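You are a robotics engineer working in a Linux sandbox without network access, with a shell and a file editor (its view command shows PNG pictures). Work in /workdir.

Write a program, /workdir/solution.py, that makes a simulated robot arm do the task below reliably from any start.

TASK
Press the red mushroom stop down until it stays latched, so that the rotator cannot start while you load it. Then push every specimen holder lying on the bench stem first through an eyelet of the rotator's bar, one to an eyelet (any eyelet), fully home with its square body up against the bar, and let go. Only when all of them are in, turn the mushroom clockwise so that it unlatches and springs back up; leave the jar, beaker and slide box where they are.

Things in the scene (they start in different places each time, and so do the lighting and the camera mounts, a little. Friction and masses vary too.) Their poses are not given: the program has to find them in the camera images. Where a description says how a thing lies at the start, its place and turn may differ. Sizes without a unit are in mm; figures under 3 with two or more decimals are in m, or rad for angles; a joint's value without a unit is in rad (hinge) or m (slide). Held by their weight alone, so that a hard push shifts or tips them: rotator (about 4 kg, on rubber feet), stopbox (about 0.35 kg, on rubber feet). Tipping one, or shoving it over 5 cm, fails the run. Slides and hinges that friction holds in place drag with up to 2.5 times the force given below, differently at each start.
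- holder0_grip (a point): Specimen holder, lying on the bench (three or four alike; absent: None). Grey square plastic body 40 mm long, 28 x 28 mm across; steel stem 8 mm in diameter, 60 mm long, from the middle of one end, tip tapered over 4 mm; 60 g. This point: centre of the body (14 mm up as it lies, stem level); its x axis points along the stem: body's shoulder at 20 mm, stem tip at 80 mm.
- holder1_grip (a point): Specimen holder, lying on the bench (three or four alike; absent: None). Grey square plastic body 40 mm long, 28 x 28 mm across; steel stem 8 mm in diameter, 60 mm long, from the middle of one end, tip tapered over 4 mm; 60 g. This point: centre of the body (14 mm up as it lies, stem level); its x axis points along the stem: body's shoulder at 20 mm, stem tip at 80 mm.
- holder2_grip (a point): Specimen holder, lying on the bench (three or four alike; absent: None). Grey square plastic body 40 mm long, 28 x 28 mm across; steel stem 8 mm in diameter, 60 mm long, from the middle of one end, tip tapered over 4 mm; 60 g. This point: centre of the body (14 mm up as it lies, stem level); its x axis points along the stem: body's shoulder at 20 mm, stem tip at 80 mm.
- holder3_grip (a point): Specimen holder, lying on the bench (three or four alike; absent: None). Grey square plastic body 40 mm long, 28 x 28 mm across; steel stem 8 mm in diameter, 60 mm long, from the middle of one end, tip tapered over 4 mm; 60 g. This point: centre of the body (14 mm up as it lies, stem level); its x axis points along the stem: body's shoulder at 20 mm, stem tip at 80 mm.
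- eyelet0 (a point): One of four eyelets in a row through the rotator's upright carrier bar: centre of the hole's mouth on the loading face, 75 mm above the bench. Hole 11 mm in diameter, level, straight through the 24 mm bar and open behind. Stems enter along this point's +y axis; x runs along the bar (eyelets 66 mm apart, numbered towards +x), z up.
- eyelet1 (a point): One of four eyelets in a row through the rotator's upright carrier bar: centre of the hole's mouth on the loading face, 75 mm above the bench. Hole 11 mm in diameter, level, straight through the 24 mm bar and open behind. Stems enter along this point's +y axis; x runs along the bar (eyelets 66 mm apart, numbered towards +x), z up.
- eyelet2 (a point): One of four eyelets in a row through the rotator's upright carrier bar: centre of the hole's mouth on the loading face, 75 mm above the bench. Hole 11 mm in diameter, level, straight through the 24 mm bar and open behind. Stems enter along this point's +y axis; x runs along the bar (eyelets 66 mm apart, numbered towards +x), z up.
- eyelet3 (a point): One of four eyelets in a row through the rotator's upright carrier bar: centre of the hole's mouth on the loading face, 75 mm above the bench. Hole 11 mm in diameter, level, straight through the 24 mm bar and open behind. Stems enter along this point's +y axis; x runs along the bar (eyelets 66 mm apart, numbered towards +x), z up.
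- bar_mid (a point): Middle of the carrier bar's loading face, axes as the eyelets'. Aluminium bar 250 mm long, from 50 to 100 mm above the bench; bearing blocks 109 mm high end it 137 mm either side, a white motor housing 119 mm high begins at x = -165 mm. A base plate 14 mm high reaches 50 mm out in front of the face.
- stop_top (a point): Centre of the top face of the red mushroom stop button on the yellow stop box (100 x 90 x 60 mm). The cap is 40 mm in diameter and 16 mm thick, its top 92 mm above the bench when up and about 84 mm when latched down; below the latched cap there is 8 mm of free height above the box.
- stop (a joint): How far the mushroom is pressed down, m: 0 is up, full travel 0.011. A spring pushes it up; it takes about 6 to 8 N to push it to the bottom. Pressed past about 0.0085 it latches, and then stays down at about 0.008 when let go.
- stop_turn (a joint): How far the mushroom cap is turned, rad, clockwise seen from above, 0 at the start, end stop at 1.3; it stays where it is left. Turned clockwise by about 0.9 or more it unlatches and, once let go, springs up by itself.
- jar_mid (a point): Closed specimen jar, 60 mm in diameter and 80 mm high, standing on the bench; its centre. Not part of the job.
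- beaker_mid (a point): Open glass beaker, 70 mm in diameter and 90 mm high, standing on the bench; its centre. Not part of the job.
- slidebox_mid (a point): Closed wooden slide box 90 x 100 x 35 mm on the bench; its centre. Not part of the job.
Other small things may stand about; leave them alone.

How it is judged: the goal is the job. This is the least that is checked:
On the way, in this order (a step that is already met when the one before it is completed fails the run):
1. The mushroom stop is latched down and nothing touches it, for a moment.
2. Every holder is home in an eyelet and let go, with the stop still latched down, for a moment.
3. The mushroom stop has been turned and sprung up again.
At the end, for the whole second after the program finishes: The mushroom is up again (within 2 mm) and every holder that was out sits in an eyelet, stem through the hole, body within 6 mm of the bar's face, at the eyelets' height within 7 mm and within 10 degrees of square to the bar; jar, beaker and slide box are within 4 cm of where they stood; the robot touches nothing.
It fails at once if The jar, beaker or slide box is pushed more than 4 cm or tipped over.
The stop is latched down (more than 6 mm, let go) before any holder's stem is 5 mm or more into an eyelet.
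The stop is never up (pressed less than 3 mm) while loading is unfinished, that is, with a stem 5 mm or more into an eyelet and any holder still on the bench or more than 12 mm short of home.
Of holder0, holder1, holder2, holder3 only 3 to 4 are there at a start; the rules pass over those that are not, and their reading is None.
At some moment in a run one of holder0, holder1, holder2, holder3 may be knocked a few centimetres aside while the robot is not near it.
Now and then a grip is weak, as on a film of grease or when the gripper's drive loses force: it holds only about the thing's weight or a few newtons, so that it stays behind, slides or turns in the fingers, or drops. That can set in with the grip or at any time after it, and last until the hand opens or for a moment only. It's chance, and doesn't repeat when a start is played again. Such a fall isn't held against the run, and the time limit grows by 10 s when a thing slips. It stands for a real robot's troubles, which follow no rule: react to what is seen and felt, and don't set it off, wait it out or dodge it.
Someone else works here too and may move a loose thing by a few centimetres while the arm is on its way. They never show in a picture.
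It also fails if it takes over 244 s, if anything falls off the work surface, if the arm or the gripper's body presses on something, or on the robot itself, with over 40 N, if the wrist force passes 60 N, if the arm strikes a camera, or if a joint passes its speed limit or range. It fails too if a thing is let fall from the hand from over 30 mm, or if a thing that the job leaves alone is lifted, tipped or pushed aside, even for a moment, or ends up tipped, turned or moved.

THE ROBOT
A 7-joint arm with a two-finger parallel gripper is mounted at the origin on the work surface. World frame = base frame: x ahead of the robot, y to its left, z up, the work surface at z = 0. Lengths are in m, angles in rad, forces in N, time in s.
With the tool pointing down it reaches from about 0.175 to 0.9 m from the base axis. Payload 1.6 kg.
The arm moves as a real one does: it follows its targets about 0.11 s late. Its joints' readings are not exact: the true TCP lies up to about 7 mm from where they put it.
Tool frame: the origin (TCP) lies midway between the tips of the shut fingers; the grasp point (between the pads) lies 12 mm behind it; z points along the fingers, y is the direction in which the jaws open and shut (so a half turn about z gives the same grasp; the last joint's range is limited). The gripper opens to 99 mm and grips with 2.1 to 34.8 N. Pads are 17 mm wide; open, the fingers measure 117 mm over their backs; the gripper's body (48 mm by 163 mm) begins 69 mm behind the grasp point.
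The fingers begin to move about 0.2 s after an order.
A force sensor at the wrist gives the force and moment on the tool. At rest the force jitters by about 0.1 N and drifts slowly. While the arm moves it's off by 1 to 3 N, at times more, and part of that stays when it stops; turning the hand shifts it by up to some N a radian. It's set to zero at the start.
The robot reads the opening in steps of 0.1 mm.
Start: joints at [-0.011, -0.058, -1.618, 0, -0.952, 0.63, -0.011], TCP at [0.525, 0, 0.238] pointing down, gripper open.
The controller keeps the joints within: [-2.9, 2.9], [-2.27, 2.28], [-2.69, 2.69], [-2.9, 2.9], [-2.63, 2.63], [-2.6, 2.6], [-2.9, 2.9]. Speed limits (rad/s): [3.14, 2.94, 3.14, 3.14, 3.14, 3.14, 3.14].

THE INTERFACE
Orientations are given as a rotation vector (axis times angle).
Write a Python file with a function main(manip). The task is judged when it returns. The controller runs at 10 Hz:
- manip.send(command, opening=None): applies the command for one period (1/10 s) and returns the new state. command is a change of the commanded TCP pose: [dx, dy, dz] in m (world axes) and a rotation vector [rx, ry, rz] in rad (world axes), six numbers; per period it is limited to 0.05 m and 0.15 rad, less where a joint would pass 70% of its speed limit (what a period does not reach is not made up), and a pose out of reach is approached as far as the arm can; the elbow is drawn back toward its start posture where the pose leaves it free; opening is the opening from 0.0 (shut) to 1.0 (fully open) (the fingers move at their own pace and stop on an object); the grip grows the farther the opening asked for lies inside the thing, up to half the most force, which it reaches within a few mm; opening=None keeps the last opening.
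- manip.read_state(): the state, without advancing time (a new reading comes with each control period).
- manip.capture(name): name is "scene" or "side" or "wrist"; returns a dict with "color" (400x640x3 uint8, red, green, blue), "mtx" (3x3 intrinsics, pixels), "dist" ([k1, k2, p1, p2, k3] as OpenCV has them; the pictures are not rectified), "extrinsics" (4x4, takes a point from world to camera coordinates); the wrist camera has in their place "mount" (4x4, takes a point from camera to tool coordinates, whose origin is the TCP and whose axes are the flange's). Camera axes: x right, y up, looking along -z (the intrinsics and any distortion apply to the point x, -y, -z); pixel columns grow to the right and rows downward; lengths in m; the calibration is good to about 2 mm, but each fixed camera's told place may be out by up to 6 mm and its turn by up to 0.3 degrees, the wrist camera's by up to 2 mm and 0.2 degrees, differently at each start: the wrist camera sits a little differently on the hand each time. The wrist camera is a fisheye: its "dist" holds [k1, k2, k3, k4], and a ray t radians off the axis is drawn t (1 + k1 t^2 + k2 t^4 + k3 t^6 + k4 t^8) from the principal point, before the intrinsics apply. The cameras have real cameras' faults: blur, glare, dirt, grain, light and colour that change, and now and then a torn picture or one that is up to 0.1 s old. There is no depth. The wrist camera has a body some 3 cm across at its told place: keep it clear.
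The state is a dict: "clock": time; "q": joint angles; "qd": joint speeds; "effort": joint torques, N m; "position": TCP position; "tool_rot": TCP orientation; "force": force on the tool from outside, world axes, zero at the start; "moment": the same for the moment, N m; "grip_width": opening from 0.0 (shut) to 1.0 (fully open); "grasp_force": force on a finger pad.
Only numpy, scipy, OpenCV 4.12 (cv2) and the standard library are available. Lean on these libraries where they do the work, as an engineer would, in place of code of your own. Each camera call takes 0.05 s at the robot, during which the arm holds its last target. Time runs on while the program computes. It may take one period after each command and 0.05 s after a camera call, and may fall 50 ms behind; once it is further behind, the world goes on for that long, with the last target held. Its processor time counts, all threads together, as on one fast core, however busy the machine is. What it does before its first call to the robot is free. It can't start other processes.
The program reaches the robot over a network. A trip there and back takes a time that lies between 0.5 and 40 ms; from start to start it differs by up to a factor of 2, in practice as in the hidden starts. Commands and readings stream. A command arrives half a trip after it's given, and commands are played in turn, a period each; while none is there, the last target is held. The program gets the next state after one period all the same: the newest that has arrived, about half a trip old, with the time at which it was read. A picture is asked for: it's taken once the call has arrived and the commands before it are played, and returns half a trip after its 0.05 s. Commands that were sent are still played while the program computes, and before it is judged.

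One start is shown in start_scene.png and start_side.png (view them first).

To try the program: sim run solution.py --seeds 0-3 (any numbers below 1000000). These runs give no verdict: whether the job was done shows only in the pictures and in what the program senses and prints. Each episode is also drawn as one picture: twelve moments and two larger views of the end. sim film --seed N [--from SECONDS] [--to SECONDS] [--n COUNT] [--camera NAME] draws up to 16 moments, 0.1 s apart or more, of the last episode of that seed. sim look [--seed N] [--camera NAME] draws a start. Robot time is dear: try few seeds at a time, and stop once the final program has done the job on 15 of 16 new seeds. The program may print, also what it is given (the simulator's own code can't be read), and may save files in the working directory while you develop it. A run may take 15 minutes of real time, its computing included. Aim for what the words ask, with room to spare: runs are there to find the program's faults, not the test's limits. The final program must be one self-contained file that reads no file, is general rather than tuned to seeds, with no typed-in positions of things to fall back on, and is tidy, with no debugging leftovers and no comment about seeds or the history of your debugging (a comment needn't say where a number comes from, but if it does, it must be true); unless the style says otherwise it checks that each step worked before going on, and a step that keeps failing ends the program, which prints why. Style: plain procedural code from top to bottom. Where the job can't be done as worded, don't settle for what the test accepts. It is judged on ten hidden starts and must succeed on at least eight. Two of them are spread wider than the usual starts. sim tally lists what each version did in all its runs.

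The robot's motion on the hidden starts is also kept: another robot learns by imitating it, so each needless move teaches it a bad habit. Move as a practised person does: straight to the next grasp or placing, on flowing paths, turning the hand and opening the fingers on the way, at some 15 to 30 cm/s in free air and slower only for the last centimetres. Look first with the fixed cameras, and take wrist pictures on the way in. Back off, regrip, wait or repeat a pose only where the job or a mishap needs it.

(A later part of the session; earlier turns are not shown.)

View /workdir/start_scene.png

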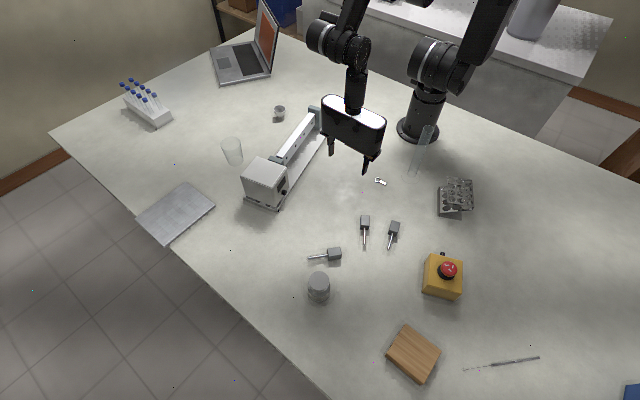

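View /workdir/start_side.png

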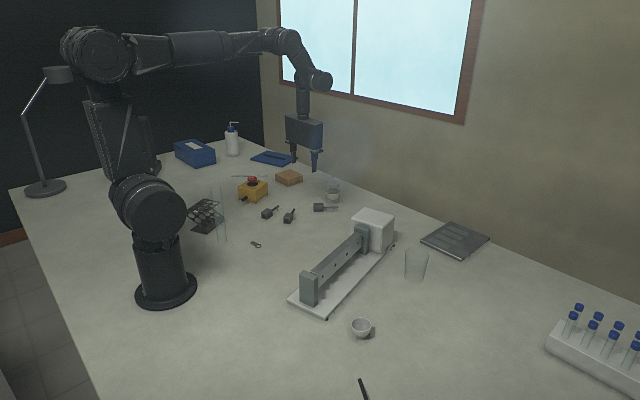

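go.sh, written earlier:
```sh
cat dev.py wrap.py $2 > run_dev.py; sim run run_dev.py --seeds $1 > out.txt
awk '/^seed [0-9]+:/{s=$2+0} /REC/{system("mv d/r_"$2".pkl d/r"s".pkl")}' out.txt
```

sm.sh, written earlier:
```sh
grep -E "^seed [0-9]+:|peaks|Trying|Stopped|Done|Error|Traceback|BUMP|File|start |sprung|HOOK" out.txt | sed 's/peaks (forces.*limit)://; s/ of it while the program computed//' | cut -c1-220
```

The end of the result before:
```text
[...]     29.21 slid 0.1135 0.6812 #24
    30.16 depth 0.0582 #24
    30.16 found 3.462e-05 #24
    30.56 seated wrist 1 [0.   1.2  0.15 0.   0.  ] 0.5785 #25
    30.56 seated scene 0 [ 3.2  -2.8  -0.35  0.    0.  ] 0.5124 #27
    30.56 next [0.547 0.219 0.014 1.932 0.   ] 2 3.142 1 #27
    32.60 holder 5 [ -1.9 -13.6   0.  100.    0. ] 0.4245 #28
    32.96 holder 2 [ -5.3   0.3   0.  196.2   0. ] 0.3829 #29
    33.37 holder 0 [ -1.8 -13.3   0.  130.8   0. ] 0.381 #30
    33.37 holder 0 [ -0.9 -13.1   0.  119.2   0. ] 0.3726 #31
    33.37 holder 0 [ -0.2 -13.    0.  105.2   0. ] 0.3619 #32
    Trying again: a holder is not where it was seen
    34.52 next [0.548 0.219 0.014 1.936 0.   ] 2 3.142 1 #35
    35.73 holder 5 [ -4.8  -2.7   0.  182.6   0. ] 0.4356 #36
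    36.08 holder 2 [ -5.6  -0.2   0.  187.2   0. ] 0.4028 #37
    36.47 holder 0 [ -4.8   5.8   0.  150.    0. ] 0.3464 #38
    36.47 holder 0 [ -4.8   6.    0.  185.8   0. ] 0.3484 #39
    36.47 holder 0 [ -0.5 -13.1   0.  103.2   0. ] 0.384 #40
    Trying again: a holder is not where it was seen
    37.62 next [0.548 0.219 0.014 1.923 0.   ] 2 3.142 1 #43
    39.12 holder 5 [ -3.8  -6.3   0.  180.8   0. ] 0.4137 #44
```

```bash
cd /workdir && cat > t25.py <<'E'
from v import *
I=[]
for k,g in [(28,[0.547,0.219,0.014,1.932,0]),(31,[0.547,0.219,0.014,1.932,0]),(12,[0.683,0.148,0.014,4.374,0])]:
    v=V(306,k);p,s=track_holder(v,np.array(g));im=br(np.uint8(v['color'])).copy()
    m=holder_model(v,p)
    print(k,s,{kk:round(float(match(v,m,p[None],[kk])[0]),2) for kk in v['edges']})
    im2=im.copy()
    for q in project(v['P']@frame(p),m['points']):cv2.circle(im2,tuple(int(round(x)) for x in q),0,(255,0,0))
    I+=[cv2.resize(x[140:360,210:430],None,fx=2,fy=2) for x in (im,im2,g3(128+600*v['warmth']))]
mos(I,3,'a')
E
python t25.py; ls d | tr '\n' ' '
```

View /workdir/pics/a.png

```text
28 0.4011685339035466 {'fine': 0.43, 'sharp': 0.32, 'hue': 0.08, 'coarse': 0.37}
31 0.3715691844547109 {'fine': 0.39, 'sharp': 0.3, 'hue': 0.07, 'coarse': 0.32}
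12 0.4694992140866816 {'fine': 0.47, 'sharp': 0.36, 'hue': 0.11, 'coarse': 0.35}
A.npy G.pkl probe.pkl r0.pkl r1.pkl r10.pkl r106.pkl r107.pkl r108.pkl r11.pkl r12.pkl r13.pkl r14.pkl r15.pkl r16.pkl r17.pkl r2.pkl r205.pkl r3.pkl r306.pkl r4.pkl r5.pkl r6.pkl r7.pkl r8.pkl r9.pkl s0.pkl s1.pkl s10.pkl s11.pkl s12.pkl s13.pkl s14.pkl s15.pkl s16.pkl s17.pkl s18.pkl s19.pkl s2.pkl s20.pkl s21.pkl s22.pkl s23.pkl s24.pkl s25.pkl s26.pkl s27.pkl s28.pkl s29.pkl s3.pkl s30.pkl s31.pkl s32.pkl s33.pkl s34.pkl s35.pkl s36.pkl s37.pkl s38.pkl s39.pkl s4.pkl s40.pkl s41.pkl s42.pkl s43.pkl s44.pkl s45.pkl s46.pkl s47.pkl s5.pkl s6.pkl s7.pkl s8.pkl s9.pkl t1.pkl t2.pkl
```

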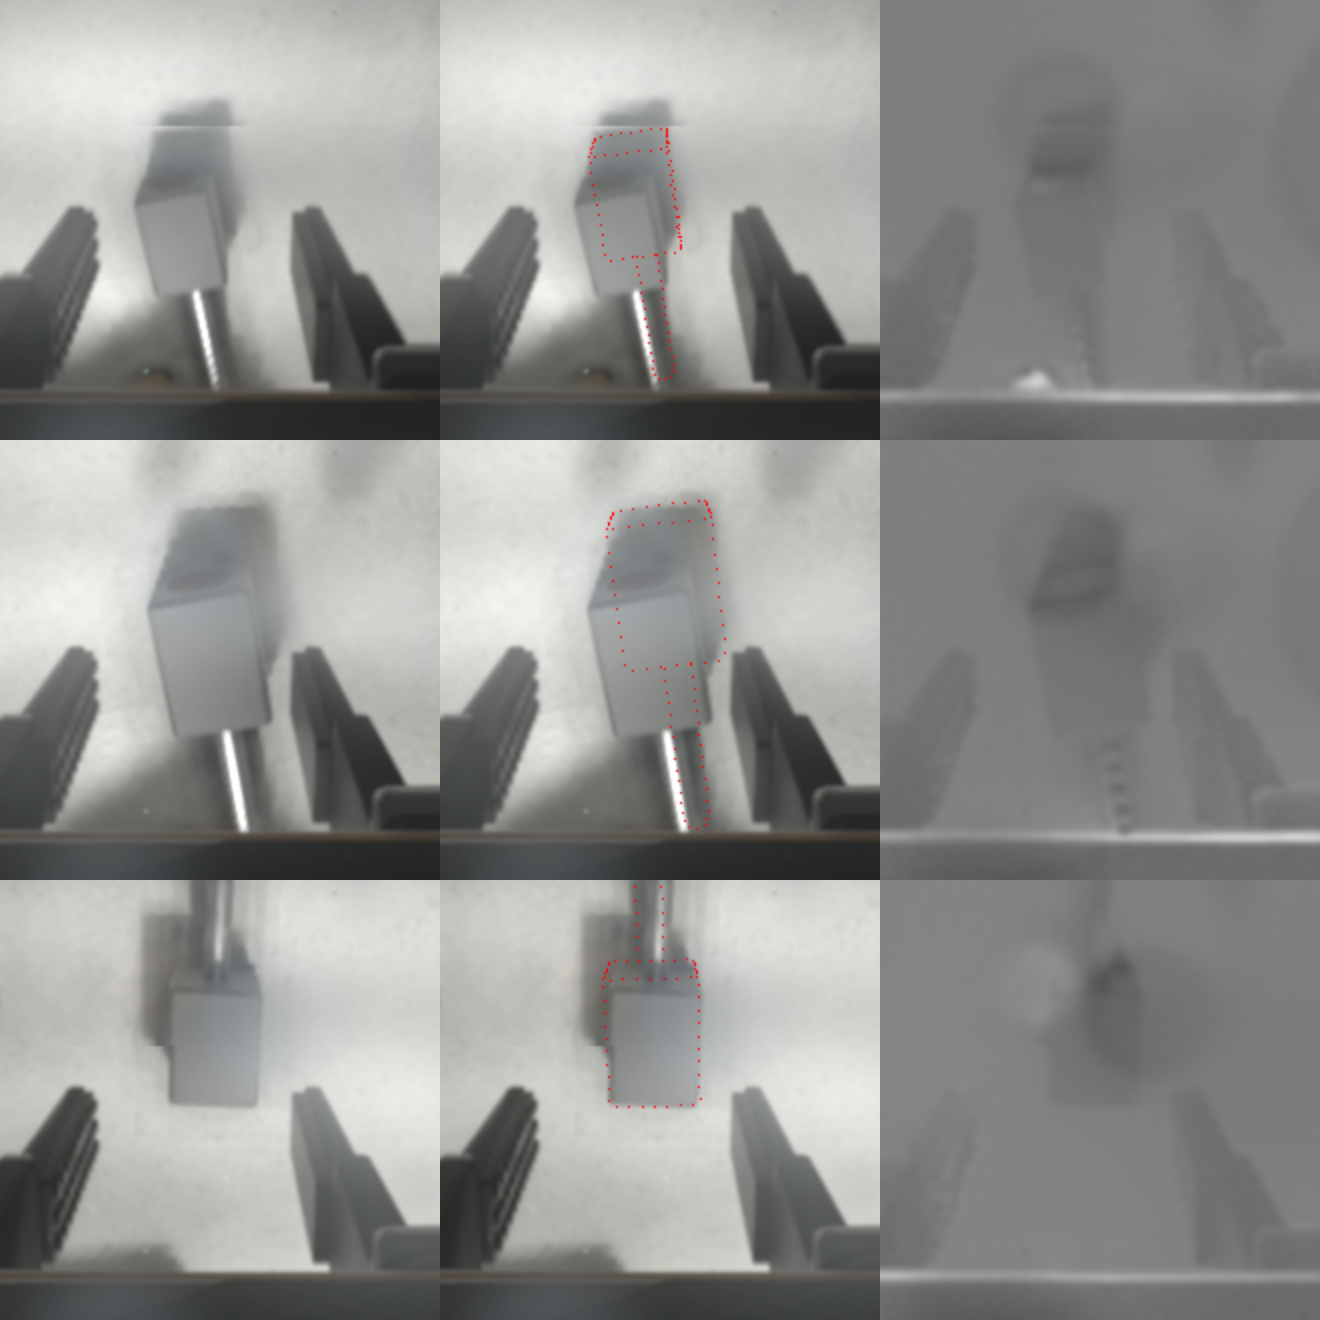

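```bash
cd /workdir && cat > t26.py <<'E'
from v import *
import re
B=[]
def arr(t):return np.array(re.search(r'\[(.*?)\]',t).group(1).split(),float)
for s in [6,7,8,9,10,11,12,13,14,16,17,106,107,108,205,306]:
    log,pics,tr=rec(s);cur=[]
    for t in tr+['0 next [0 0 0 0 0]']:
        w=t.split()
        if w[1]=='next':
            if cur and (cur[-1][2]>.5 or s==306 and cur[0][0]<50):
                for k,g,sc,seen in cur:B.append((s,k,pics[k][:4],g,np.array([.5425,.2185,.014,2.115,0]) if s==306 and k>27 else cur[-1][3]))
            h=arr(t);cur=[]
        if w[1]=='holder':
            seen=h+arr(t)/1000;sc=float(w[-2]);cur.append((int(w[-1][1:]),h,sc,seen))
            if sc>.55:h=seen
            elif sc<.4 and s!=306:cur=[];h=h*np.nan
B=[b for b in B if np.isfinite(b[4]).all()]
pickle.dump(B,open('d/B.pkl','wb'));print(len(B))
E
python t26.py
cat > t27.py <<'E'
from v import *
from multiprocessing import Pool
B=pickle.load(open('d/B.pkl','rb'))
G=lambda x,s:cv2.GaussianBlur(x,(0,0),s)
def ad(tone,k0,a,s=25):
    sl=[cv2.Sobel(tone,-1,dx,1-dx,scale=.125) for dx in (1,0)];m=cv2.magnitude(*sl)
    st=m+k0+a*cv2.blur(np.minimum(m,.03),(s,s));return cv2.merge([p/st for p in sl])
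def var(v):
    l,w=v['log'],v['warmth'];hp=lambda a:l-a*G(l,2.5)
    return {'base':(v['edges']['sharp'],v['edges']['hue']),
     'k.008':(edge_field(hp(.7),.008),v['edges']['hue']),
     'hp1 k.008':(edge_field(hp(1),.008),v['edges']['hue']),
     'hp1 k.004':(edge_field(hp(1),.004),v['edges']['hue']),
     'hp1 k.005 h.005':(edge_field(hp(1),.005),edge_field(w,.005)),
     'hp1.1 k.005':(edge_field(hp(1.15),.005),v['edges']['hue']),
     'ad':(ad(hp(1),.002,1),v['edges']['hue'])}
def f(b):
    s,k,p,g,T=b;v=make_view(*p);o={}
    for n,(a,h) in var(v).items():
        u=dict(v,edges=dict(sharp=cv2.copyTo(a,v['clear']),hue=cv2.copyTo(h,v['clear'])))
        m=holder_model(u,T);P=T+grid([.001,.001,0,.03,0],[22,22,0,3,0]);sc=match(u,m,P,NO_SHADOW)
        d=np.hypot(*(P-T)[:,:2].T);pose,ts=track_holder(u,g)
        e=T+np.r_[.1*(v['eye']-v['tool'][:3,3])[:2]/distance(v['eye'],v['tool'][:3,3]),0,1.5,0]
        o[n]=(sc[d<.0055].max(),sc[d>.008].max(),distance(pose,T),track_holder(u,e)[1],ts)
    return o
if __name__=='__main__':
    R=Pool(8).map(f,B);hard=np.array([b[0]==306 for b in B])
    for n in R[0]:
        A=np.array([r[n] for r in R])
        for nm,M in (('rest',~hard),('306',hard)):
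            a=A[M];print('%-16s %-4s'%(n,nm),'true',np.percentile(a[:,4],[0,10,50]),'alt',np.percentile(a[:,1],[50,90,100]),'ratio',np.percentile(a[:,0]/a[:,1],[0,10,50]),'bad',(a[:,2]>.007).sum(),len(a),'empty',np.percentile(a[:,3],[50,95]))
E
python t27.py
```

```text
172
base             rest true [0.409 0.593 0.766] alt [0.542 0.671 0.81 ] ratio [0.419 1.217 1.375] bad 5 150 empty [0.169 0.411]
base             306  true [0.356 0.37  0.392] alt [0.371 0.416 0.456] ratio [0.775 0.803 1.004] bad 10 22 empty [0.125 0.258]
k.008            rest true [0.499 0.691 0.872] alt [0.631 0.765 0.927] ratio [0.458 1.162 1.339] bad 5 150 empty [0.24  0.525]
k.008            306  true [0.448 0.461 0.499] alt [0.472 0.525 0.559] ratio [0.756 0.79  1.006] bad 8 22 empty [0.183 0.355]
hp1 k.008        rest true [0.446 0.659 0.853] alt [0.597 0.731 0.89 ] ratio [0.412 1.233 1.373] bad 6 150 empty [0.201 0.42 ]
hp1 k.008        306  true [0.469 0.476 0.509] alt [0.427 0.455 0.476] ratio [0.635 0.702 1.185] bad 7 22 empty [0.125 0.26 ]
hp1 k.004        rest true [0.464 0.709 0.919] alt [0.643 0.783 0.952] ratio [0.463 1.224 1.361] bad 6 150 empty [0.257 0.497]
hp1 k.004        306  true [0.533 0.539 0.579] alt [0.482 0.521 0.541] ratio [0.63  0.697 1.161] bad 8 22 empty [0.167 0.373]
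hp1 k.005 h.005  rest true [0.533 0.815 1.067] alt [0.747 0.902 1.089] ratio [0.453 1.221 1.368] bad 6 150 empty [0.264 0.544]
hp1 k.005 h.005  306  true [0.586 0.591 0.646] alt [0.535 0.589 0.631] ratio [0.633 0.709 1.187] bad 8 22 empty [0.168 0.315]
hp1.1 k.005      rest true [0.386 0.679 0.895] alt [0.618 0.762 0.912] ratio [0.483 1.23  1.356] bad 6 150 empty [0.239 0.497]
hp1.1 k.005      306  true [0.509 0.527 0.574] alt [0.476 0.524 0.547] ratio [0.584 0.651 1.18 ] bad 6 22 empty [0.164 0.312]
ad               rest true [0.363 0.606 0.774] alt [0.537 0.667 0.805] ratio [0.417 1.241 1.385] bad 6 150 empty [0.203 0.382]
ad               306  true [0.428 0.433 0.46 ] alt [0.377 0.416 0.432] ratio [0.646 0.699 1.186] bad 6 22 empty [0.146 0.287]
```

```bash
cd /workdir && cat > t28.py <<'E'
from t27 import *
I=[]
for s,k,p,g,T in B:
    v=make_view(*p);a,h=var(v)['hp1 k.008'];u=dict(v,edges=dict(sharp=cv2.copyTo(a,v['clear']),hue=h))
    p0,s0=track_holder(v,g);p1,s1=track_holder(u,g)
    if s==306 or distance(p1,T)>.007 or distance(p0,p1)>.003:
        print(s,k,(p0-T)[:2]*1000,round(s0,2),(p1-T)[:2]*1000,round(s1,2))
        if distance(p1,T)>.007 or k in(28,31,12,6):
            im=br(np.uint8(v['color'])).copy()
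            for q in project(v['P']@frame(p1),holder_model(v,p1)['points']):cv2.circle(im,tuple(int(round(x)) for x in q),0,(255,0,0))
            im=im[110:350,200:440].copy();cv2.putText(im,f'{s} {k}',(2,14),0,.5,(255,0,0));I.append(im)
I=I[:20];I+=[I[0]*0]*(-len(I)%5);mos(I,5,'a')
E
python t28.py
```

View /workdir/pics/a.png

```text
7 20 [0.72 7.02] 0.68 [1.312 7.532] 0.78
12 21 [ 0.4   -4.612] 0.69 [ 0.688 -7.3  ] 0.76
12 43 [15.188 -9.888] 0.48 [14.468 -9.488] 0.45
12 44 [ 14.068 -11.488] 0.48 [ 13.62 -10.8 ] 0.49
12 45 [14.612 -7.2  ] 0.43 [ 15.38  -15.168] 0.5
12 46 [14.468 -9.2  ] 0.41 [14.468 -9.2  ] 0.45
205 44 [-0.328  0.68 ] 0.96 [-0.088  4.52 ] 1.02
306 6 [ 0.48 -1.48] 0.42 [ 0.592 -0.12 ] 0.54
306 7 [0.    0.488] 0.59 [0.  0.2] 0.72
306 11 [  0.32 -10.22] 0.46 [-0.288 -1.02 ] 0.54
306 12 [-1.008 -3.708] 0.47 [-0.288 -0.7  ] 0.51
306 13 [ 0.    -0.492] 0.51 [ 0.    -0.492] 0.6
306 20 [ 0.12  -0.868] 0.58 [ 0.312 -0.868] 0.69
306 21 [ 0.192 -0.288] 0.56 [0. 0.] 0.69
306 28 [ 0.612 -6.22 ] 0.4 [-0.3 11.3] 0.49
306 29 [-0.3  0.5] 0.38 [1.092 5.108] 0.53
306 30 [  3.108 -13.1  ] 0.38 [0.42 6.1 ] 0.52
306 31 [  4.1  -12.78] 0.37 [1.78  8.292] 0.47
306 32 [2.1   9.908] 0.38 [2.292 9.908] 0.5
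306 36 [ 0.3   -1.708] 0.44 [1.5 3.7] 0.5
306 37 [-0.468  0.468] 0.4 [1.02  5.188] 0.54
306 38 [  2.988 -12.492] 0.38 [0.412 6.5  ] 0.49
306 39 [  3.1 -12.3] 0.37 [0.508 6.932] 0.47
306 40 [  4.732 -11.98 ] 0.38 [ 2.78 10.02] 0.49
306 44 [ 0.108 -0.988] 0.43 [0.7   6.308] 0.51
306 45 [-0.5    1.108] 0.38 [0.7   7.012] 0.53
306 46 [  2.588 -12.3  ] 0.38 [0.092 6.82 ] 0.5
306 47 [  4.3 -11.5] 0.37 [1.9   8.612] 0.47
306 48 [  5.068 -11.42 ] 0.36 [ 2.492 10.02 ] 0.49
```

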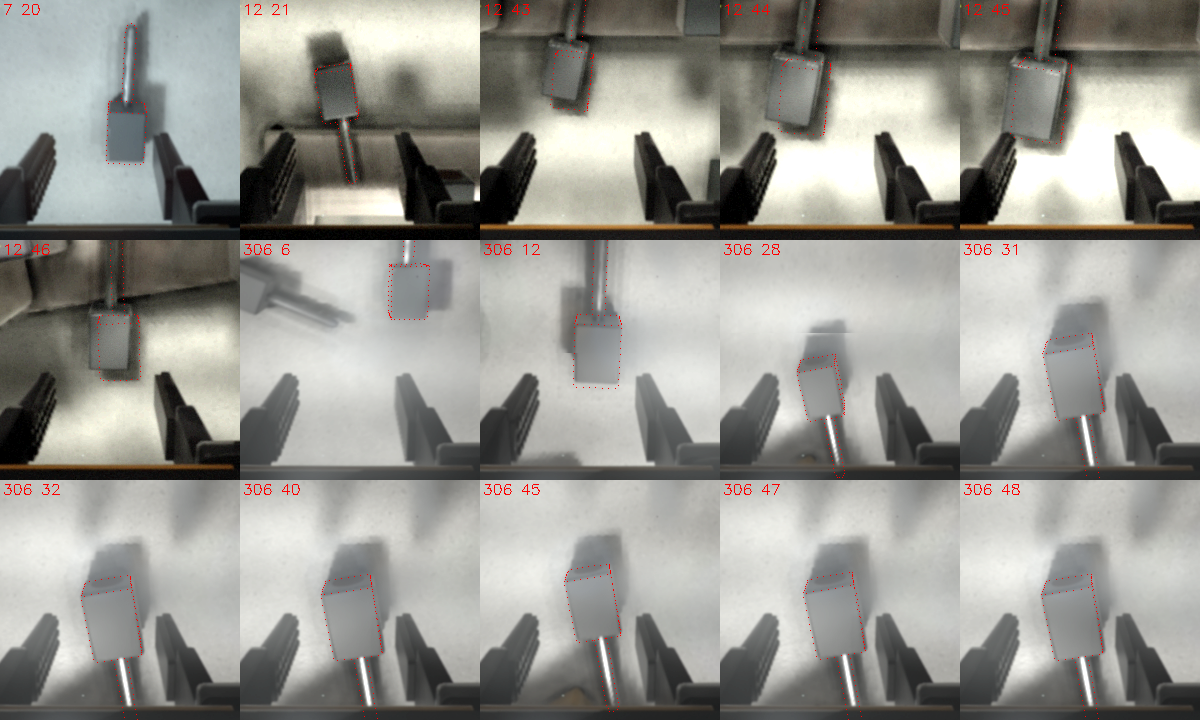

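```bash
cd /workdir && cat t11.py | head -40; python t11.py | tail -8; cat > e.py <<'E'
from ed import *
rep('sharp=edge_field(log - 0.7 * cv2.GaussianBlur(log, (11, 11), 2.5), 0.02)','sharp=edge_field(log - cv2.GaussianBlur(log, (15, 15), 2.5), 0.008)')
rep('''        play_freely(leave)
        view = look("wrist")
''','''        play_freely(leave)
        if not leave:
            step()
        view = look("wrist")
''')
rep('if leave > 2 and score > 0.4:','if leave > 2 and score > FAINT_MATCH:')
rep('score < DOUBT["wrist"] - 0.07:','score < FAINT_MATCH:')
rep('''ON_PLATE_MATCH = 0.43''','''FAINT_MATCH = 0.4                                   # enough where a holder is expected, as under glare
ON_PLATE_MATCH = 0.43''')
E
python e.py; echo; python t11.py | tail -8; python t20.py | grep -E "wrist|sharp" | cut -c1-62 | awk '/wrist/||$(NF-2)>0||1' | grep -E "wrist| 0\.(3[5-9]|[4-9][0-9]?) -?0\.[0-9]+ \{"
```

```text
from v import *
import t1
from u import load
from multiprocessing import Pool
G=pickle.load(open('d/G.pkl','rb'));O=pickle.load(open('d/t1.pkl','rb'))
def job(i):
    d=load(i);R=O[i][0];W=[blank_out(make_view(n,d[n][1],t1.tool(d['s']),.099),frame(R),ROTATOR[:4]) for n in('scene','side','wrist')];rows=[]
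    for k,v in enumerate(W):
        B=[b for b in holder_blobs(v) if apply(np.linalg.inv(frame(R)),b)[1]<0]
        for n,b in enumerate(B):
            p,_=fit_holder(v,b);e=evidence(v,p)
            if e<-.14:continue
            E=[e if u is v else evidence(u,track_holder(u,p)[0]) for u in W]
            j=np.argmin([distance(p,q) for q in G[i]]);q=G[i][j]
            lab=1 if distance(p,q)<.025 and abs(wrap(p[3]-q[3]))<.35 else (.5 if distance(p,q)<.04 else 0)
            rows.append([i,j,k,n,lab,*E,*p[:2]])
    return rows
A=np.array(sum(Pool(4).map(job,range(48)),[]));np.save('d/A.npy',A)
S=A[:,5:8].sum(1)
T=sorted((max(S[(A[:,0]==i)&(A[:,1]==j)&(A[:,4]==1)],default=-1),i,j) for i in G for j in range(len(G[i])))
print(np.array(T[:8]).T)
S2=A[:,5:7].sum(1);print(np.array(sorted((max(S2[(A[:,0]==i)&(A[:,1]==j)&(A[:,4]==1)&(A[:,2]<2)],default=-1),i,j) for i in G for j in range(len(G[i])))[:8]).T)
F=A[A[:,4]<1];print(F[np.argsort(-F[:,5:8].sum(1))[:16]]);print([A[(A[:,4]==1)&(A[:,2]==k),3].max() for k in range(3)])
 [17.     2.     0.     5.     0.     0.033  0.     0.     0.305  0.275]
 [32.     2.     1.    24.     0.     0.     0.     0.017  0.591  0.253]
 [32.     2.     2.     2.     0.     0.     0.     0.015  0.602  0.248]
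 [37.     0.     0.     6.     0.     0.013  0.     0.     0.807  0.299]
 [ 1.     2.     2.     0.     0.5    0.151 -0.069 -0.078  0.447  0.134]
 [ 6.     2.     0.     9.     0.     0.     0.     0.     0.764  0.297]
 [42.     2.     0.    18.     0.     0.     0.     0.     0.412  0.516]]
[np.float64(8.0), np.float64(20.0), np.float64(17.0)]

 [ 3.     0.     2.     6.     0.5    0.011  0.134 -0.116  0.528  0.175]
 [37.     0.     0.     6.     0.     0.013  0.     0.     0.807  0.299]
 [12.     1.     2.    10.     0.    -0.15   0.242 -0.08   0.661  0.076]
 [11.     0.     0.    15.     0.     0.     0.     0.     0.722 -0.196]
 [11.     2.     2.     1.     0.     0.     0.     0.     0.496  0.317]
 [43.     2.     0.     0.     0.     0.     0.     0.     0.472  0.369]
 [ 5.     3.     0.     7.     0.     0.     0.     0.     0.795  0.314]]
[np.float64(8.0), np.float64(20.0), np.float64(17.0)]
18 wrist [ 0.632 -0.07   0.069]
22 wrist [ 0.632 -0.071  0.15 ]
    [-0.068 -0.008] [-0.073 -0.025] -1.81 0.37 -0.15 {'fine': 
    [-0.099 -0.004] [-0.104 -0.018] -1.77 0.44 -0.08 {'fine': 
    [-0.099 -0.096] [-0.105 -0.079] 1.33 0.66 0.14 {'fine': 0.
    [ 0.062 -0.058] [ 0.055 -0.052] -3.12 0.36 -0.15 {'fine': 
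24 wrist [ 0.635 -0.081  0.121]
    [-0.056 -0.006] [-0.08  -0.023] -1.78 0.45 -0.07 {'fine': 
    [-0.099 -0.007] [-0.095 -0.021] -1.89 0.38 -0.14 {'fine': 
    [-0.099 -0.096] [-0.104 -0.079] 1.33 0.59 0.07 {'fine': 0.
28 wrist [ 0.649 -0.016  0.123]
45 wrist [ 0.569 -0.06   0.135]
    [-0.028 -0.099] [-0.034 -0.093] 1.58 0.43 0.0 {'fine': 0.2
46 wrist [ 0.569 -0.057  0.074]
    [-0.029 -0.096] [-0.033 -0.091] -1.58 0.41 -0.11 {'fine': 
49 wrist [0.583 0.029 0.149]
51 wrist [0.585 0.033 0.074]
    [-0.033 -0.121] [-0.041 -0.123] -1.58 0.42 -0.1 {'fine': 0
    [-0.063 -0.074] [-0.032 -0.081] -1.56 0.36 -0.15 {'fine': 
53 wrist [0.584 0.031 0.074]
```

```bash
cd /workdir && sed -i 's/^ON_PLATE_MATCH = 0.43/ON_PLATE_MATCH = 0.47/' dev.py && python t11.py | head -16; bash go.sh 306; bash sm.sh; grep -E " holder [0-9]" out.txt
```

```text
[[ 0.284  0.294  0.33   0.338  0.383  0.389  0.476  0.507]
 [13.    44.    29.     3.     2.    12.    46.    47.   ]
 [ 3.     2.     3.     3.     3.     2.     2.     2.   ]]
[[-0.107  0.093  0.094  0.154  0.186  0.196  0.2    0.241]
 [13.    44.     2.     3.    29.    24.    46.    47.   ]
 [ 3.     2.     3.     1.     3.     2.     2.     3.   ]]
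[[ 2.     1.     2.     2.     0.5    0.371  0.414  0.036  0.552  0.113]
 [45.     1.     2.     0.     0.5    0.417  0.313  0.     0.445  0.169]
 [31.     3.     0.     2.     0.5    0.131  0.375  0.205  0.497  0.063]
 [27.     1.     1.     2.     0.5   -0.044  0.228  0.352  0.437  0.217]
 [ 0.     0.     1.     2.     0.5   -0.08   0.006  0.329  0.541 -0.028]
 [13.     1.     1.     4.     0.5    0.031 -0.021  0.188  0.645  0.073]
 [32.     2.     1.     2.     0.5    0.012 -0.018  0.194  0.607  0.104]
 [17.     3.     1.     2.     0.5    0.025 -0.1    0.153  0.661  0.01 ]
 [17.     2.     0.     5.     0.     0.033  0.     0.     0.305  0.275]
 [ 3.     0.     2.     6.     0.5    0.011  0.134 -0.116  0.528  0.175]
seed 306: stopped at 160.00 s: the program stopped with an error, or used up its computing time (160.0 s, 4.55 s)
   {'wrist_N': 18.32, 'joint_speed': 0.43}; upsets: ['stopbox was moved 31 mm at 1.7 s']
    0.00 start [ 0.536 -0.139  0.    -2.953  0.   ] 3 #2
    Trying again: the holder lay too close to the rotator to be gripped
    Trying again: a holder is not where it was seen
    Trying again: a holder is not where it was seen
    69.42 sprung [91.7 92.  92. ] #66
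    74.89 sprung [85.1 85.1 85.3] #72
    85.76 sprung [91.8 91.9 92.3] #81
    91.23 sprung [84.4 84.6 84.6] #87
    102.14 sprung [91.8 91.5 91.8] #96
    107.62 sprung [83.8 83.9 85. ] #102
    114.73 seated scene 1 [ 2.4  -2.   -0.25  0.    0.  ] 0.41 #107Traceback (most recent call last):
      File "/workdir/run_dev.py", line 1350, in main
    OSError: [Errno 27] File too large
    118.55 sprung [91.7 91.7 91.7] #111
    124.00 sprung [85.2 85.3 85.3] #117
    135.03 sprung [91.7 92.  92. ] #126
    140.49 sprung [85.  86.1 85.8] #132
    151.52 sprung [91.8 92.1 91.9] #141
    156.99 sprung [85.1 85.1 84.5] #147
    Stopped: the loading does not get finished
    7.09 holder 5 [7.9 1.2 0.  0.  0. ] 0.5162 #6
    7.44 holder 2 [ 7.2  2.1  0.  12.2  0. ] 0.7075 #7
    14.17 holder 5 [ -3.8   0.8   0.  -41.6   0. ] 0.5325 #11
    14.52 holder 2 [ -3.6   1.2   0.  -37.8   0. ] 0.5893 #12
    23.19 holder 5 [  0.    3.    0.  105.8   0. ] 0.6939 #19
    23.54 holder 2 [ -0.6   0.8   0.  -12.2   0. ] 0.7799 #20
    31.90 holder 5 [ -4.2   6.4   0.  178.2   0. ] 0.5157 #27
    32.25 holder 2 [ -4.4   6.4   0.  175.    0. ] 0.5028 #28
    32.70 holder 0 [ -5.3   5.7   0.  149.4   0. ] 0.5164 #29
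    33.35 holder 0 [ 0.6  0.9  0.  12.2  0. ] 0.5192 #30
    50.29 holder 5 [  5.2   1.9   0.  -35.2   0. ] 0.1235 #40
    50.65 holder 2 [  1.9  -9.2   0.  251.8   0. ] 0.1536 #41
    51.00 holder 0 [ 11.2  11.4   0.  216.    0. ] 0.1399 #42
    51.15 holder 0 [ 13.9   9.2   0.  167.4   0. ] 0.1351 #43
    51.30 holder 0 [ 14.6   9.7   0.  161.6   0. ] 0.1269 #44
    53.67 holder 5 [  8.2 -13.1   0.  184.    0. ] 0.1108 #48
    54.02 holder 2 [  2.   -7.6   0.  175.    0. ] 0.145 #49
    54.37 holder 0 [ 11.4  11.6   0.  216.    0. ] 0.1375 #50
    54.52 holder 0 [ 14.9   9.7   0.  161.6   0. ] 0.1304 #51
    54.67 holder 0 [ 11.7  11.9   0.  216.    0. ] 0.1299 #52
mv: cannot stat 'd/r_.pkl': No such file or directory
```

Call bash:
```json
{"restart": true}
```

```bash
cd /workdir && md5sum solution.py && grep -c -i -E "TRACE|seed|debug|open\(" solution.py; grep -E "alike|Latching|Pushing|seated wrist" out.txt | cut -c1-110 | head -20; timeout 20 sim tally | tail -12
timeout 20 python -c "
import cv2,numpy as np
R=[]
for s in range(300,308):
    a=cv2.imread(f'pics/film_113_{s}.png');r=cv2.resize(np.hstack([a[55:215,70:270],a[505:665,970:1170]]),None,fx=2,fy=2,interpolation=cv2.INTER_CUBIC)
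    cv2.putText(r,str(s),(4,22),0,.8,(0,0,255),2);R.append(r)
cv2.imwrite('pics/a.png',np.vstack([np.hstack(R[i:i+2]) for i in range(0,8,2)]))"
```

View /workdir/pics/a.png

```bash
cd /workdir && timeout 420 sim run solution.py --seeds 308-311 | sed 's/peaks (forces.*limit)://' | grep -v "printed:"
```

```text
045b9e0d1404a4fc757d1bacf85e9623  solution.py
0
    21.02 seated wrist 0 [-0.8  0.   0.   0.   0. ] 0.5856 #16
    29.85 seated wrist 1 [0.8  1.2  0.15 0.   0.  ] 0.582 #24
    40.75 seated wrist 2 [  0.   -2.4  -0.3 -25.    0. ] 0.4533 #34
    47.34 seated wrist 1 [ 0.8 -2.4 -0.3  0.   0. ] 0.5167 #39
    62.51 seated wrist 0 [ 0.   -2.   -0.25  0.    0.  ] 0.5033 #59
    68.17 alike [0.997 0.988 0.99 ] #63
    69.42 alike [0.965 0.885 0.884] #67
    69.73 alike [0.958 0.882] #69
    Latching the stop again: a holder has been knocked loose
    77.75 seated wrist 0 [ 0.  -2.4 -0.3  0.   0. ] 0.5191 #73
    79.00 seated wrist 2 [ 0.8 -3.2 -0.4  0.   0. ] 0.5231 #74
    84.51 alike [0.996 0.986 0.991] #78
    85.76 alike [0.966 0.907 0.895] #82
    86.06 alike [0.969 0.893] #84
    Latching the stop again: a holder has been knocked loose
    94.08 seated wrist 0 [ 0.  -2.4 -0.3  0.   0. ] 0.5057 #88
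    95.33 seated wrist 2 [ 0.8  -2.8  -0.35  0.    0.  ] 0.553 #89
    100.89 alike [0.984 0.98  0.989] #93
    102.14 alike [0.97  0.902 0.896] #97
    102.45 alike [0.966 0.895] #99
version 8, run_dev.py: 6 runs, on seeds 6-11; peak wrist force 20 N, highest fall 2 mm, largest shift of a thing to be left alone 0 mm
version 9, run_dev.py: 3 runs, on seeds 12-14; peak wrist force 58 N, highest fall 24 mm, largest shift of a thing to be left alone 0 mm
version 10, run_dev.py: 3 runs, on seeds 12-13,15; peak wrist force 20 N, highest fall 37 mm, largest shift of a thing to be left alone 0 mm
version 11, run_dev.py: 3 runs, on seeds 15-17; peak wrist force 21 N, highest fall 36 mm, largest shift of a thing to be left alone 0 mm
version 12, solution.py: 10 runs, on seeds 100-109; peak wrist force 24 N, highest fall 2 mm, largest shift of a thing to be left alone 0 mm
version 13, run_dev.py: 3 runs, on seeds 106-108; peak wrist force 21 N, highest fall 1 mm, largest shift of a thing to be left alone 0 mm
version 14, run_dev.py: 1 runs, on seeds 106; peak wrist force 18 N, highest fall 1 mm, largest shift of a thing to be left alone 0 mm
version 15, solution.py: 8 runs, on seeds 200-207; peak wrist force 60 N, highest fall 2 mm, largest shift of a thing to be left alone 0 mm
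version 16, run_dev.py: 1 runs, on seeds 205; peak wrist force 60 N, highest fall 1 mm, largest shift of a thing to be left alone 0 mm
version 17, run_dev.py: 2 runs, on seeds 205,306; peak wrist force 24 N, highest fall 1 mm, largest shift of a thing to be left alone 0 mm
version 18, solution.py as it stands: 8 runs, on seeds 300-307; peak wrist force 22 N, highest fall 2 mm, largest shift of a thing to be left alone 0 mm
version 19, run_dev.py: 1 runs, on seeds 306; peak wrist force 18 N, highest fall 1 mm, largest shift of a thing to be left alone 0 mm
```

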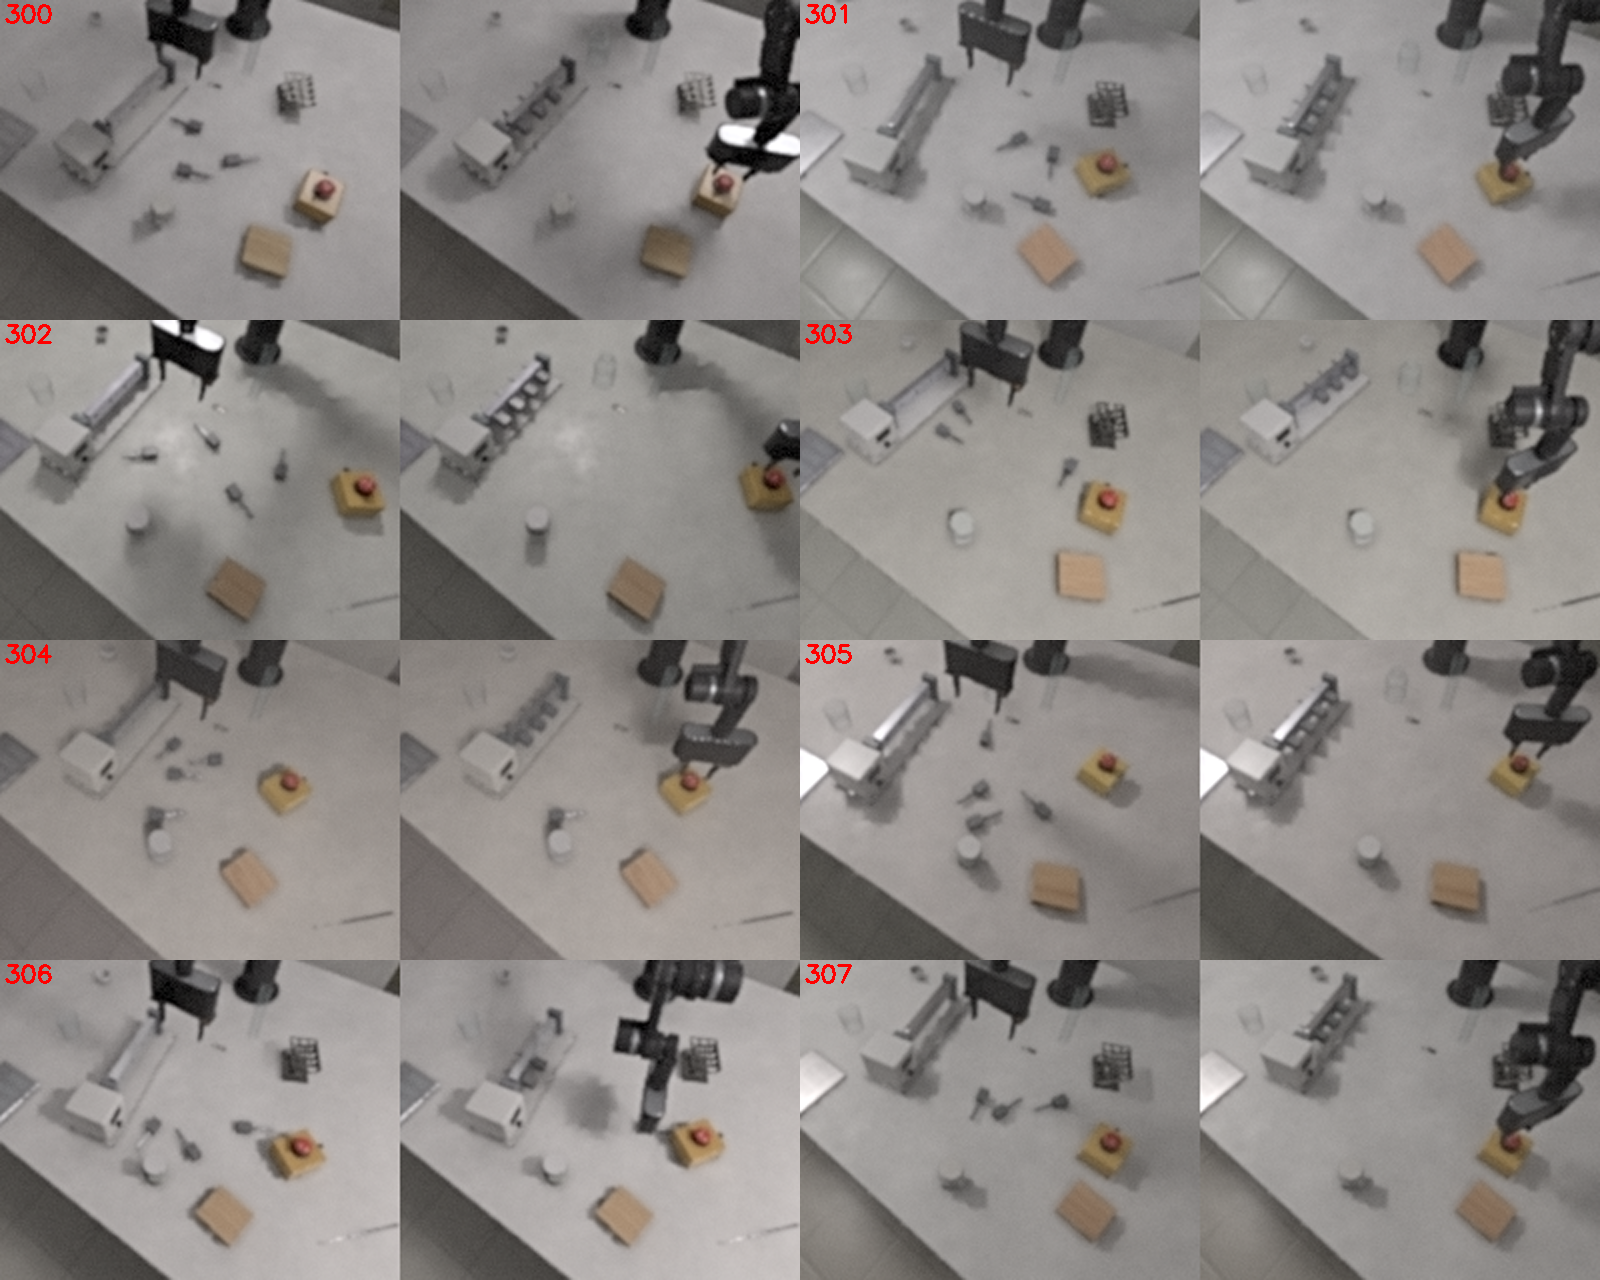

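```text
seed 308: ran (51.2 s, 2.08 s of it while the program computed)
   {'wrist_N': 23.65, 'joint_speed': 0.41}; upsets: ['stopbox was moved 21 mm at 1.8 s', 'holder1 knocked at 43.3 s']
    Trying again: the holder lay too close to the rotator to be gripped
    Done: 3 holders are loaded and the stop is released.
seed 309: ran (58.53 s, 1.34 s of it while the program computed)
   {'wrist_N': 20.7, 'joint_speed': 0.41}; upsets: ['holder0 knocked at 33.5 s']
    Pushing home a holder that is 9 mm short in eyelet 2
    Done: 4 holders are loaded and the stop is released.
seed 310: ran (43.43 s, 0.84 s of it while the program computed)
   {'wrist_N': 21.99, 'joint_speed': 0.44}
    Done: 3 holders are loaded and the stop is released.
seed 311: ran (42.97 s, 1.81 s of it while the program computed)
   {'wrist_N': 16.9, 'joint_speed': 0.41}; upsets: ['holder1 knocked at 34.6 s']
    Done: 3 holders are loaded and the stop is released.
seed 308 drawn, picture: /workdir/pics/film_119_308.png
seed 309 drawn, picture: /workdir/pics/film_119_309.png
seed 310 drawn, picture: /workdir/pics/film_119_310.png
seed 311 drawn, picture: /workdir/pics/film_119_311.png
4 run
```

```bash
cd /workdir && timeout 40 sim film --seed 308 --from 43.0 --to 51.1 --n 2 --camera scene; timeout 40 sim film --seed 311 --from 34.3 --to 42.9 --n 2 --camera scene
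timeout 20 python -c "
import cv2,glob,numpy as np
R=[]
for s in range(308,312):
    a=cv2.imread(f'pics/film_119_{s}.png');r=cv2.resize(np.hstack([a[55:215,70:270],a[505:665,970:1170]]),None,fx=2,fy=2,interpolation=cv2.INTER_CUBIC)
    cv2.putText(r,str(s),(4,22),0,.8,(0,0,255),2);R.append(r)
for s in (308,311):
    a=cv2.imread(glob.glob(f'pics/part_*_{s}.png')[-1]);r=cv2.resize(np.hstack([a[140:244,205:335],a[140:244,805:935]]),(800,320),interpolation=cv2.INTER_CUBIC)
    r=cv2.convertScaleAbs(r,alpha=1.3);cv2.putText(r,f'{s} before knock / end',(4,22),0,.7,(0,0,255),2);R.append(r)
cv2.imwrite('pics/a.png',np.vstack([np.hstack(R[i:i+2]) for i in range(0,6,2)]))"; timeout 20 sim tally | grep "as it stands"; md5sum solution.py
```

View /workdir/pics/a.png

```text
picture: /workdir/pics/part_5_308.png
picture: /workdir/pics/part_6_311.png
version 18, solution.py as it stands: 12 runs, on seeds 300-311; peak wrist force 24 N, highest fall 2 mm, largest shift of a thing to be left alone 0 mm
045b9e0d1404a4fc757d1bacf85e9623  solution.py
```

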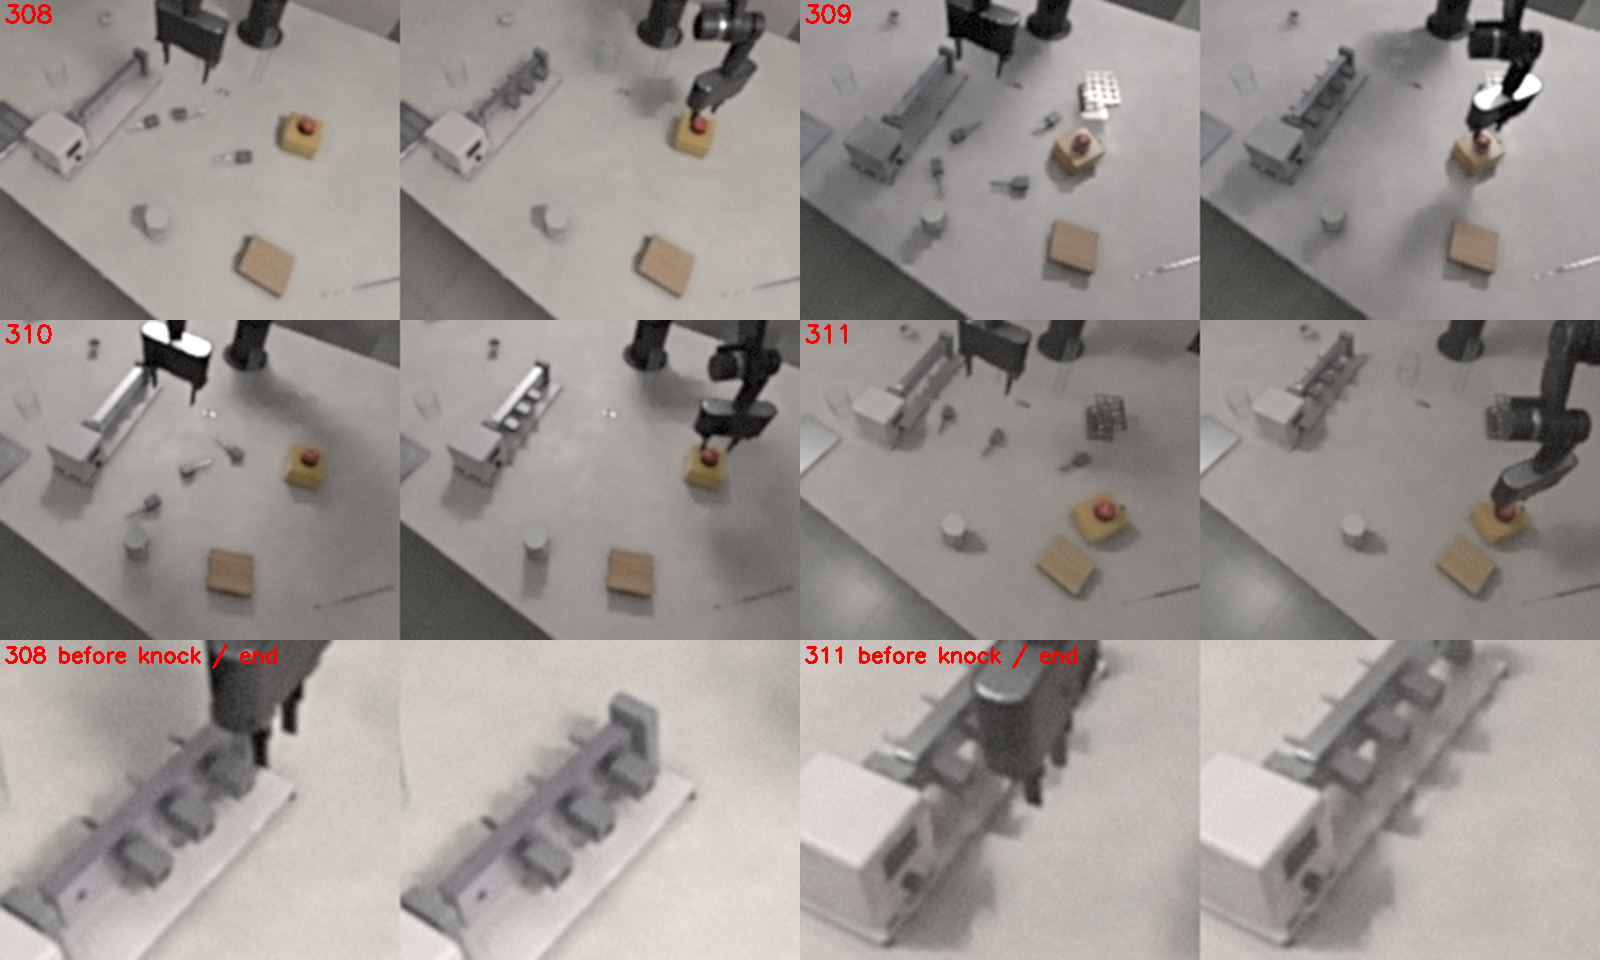

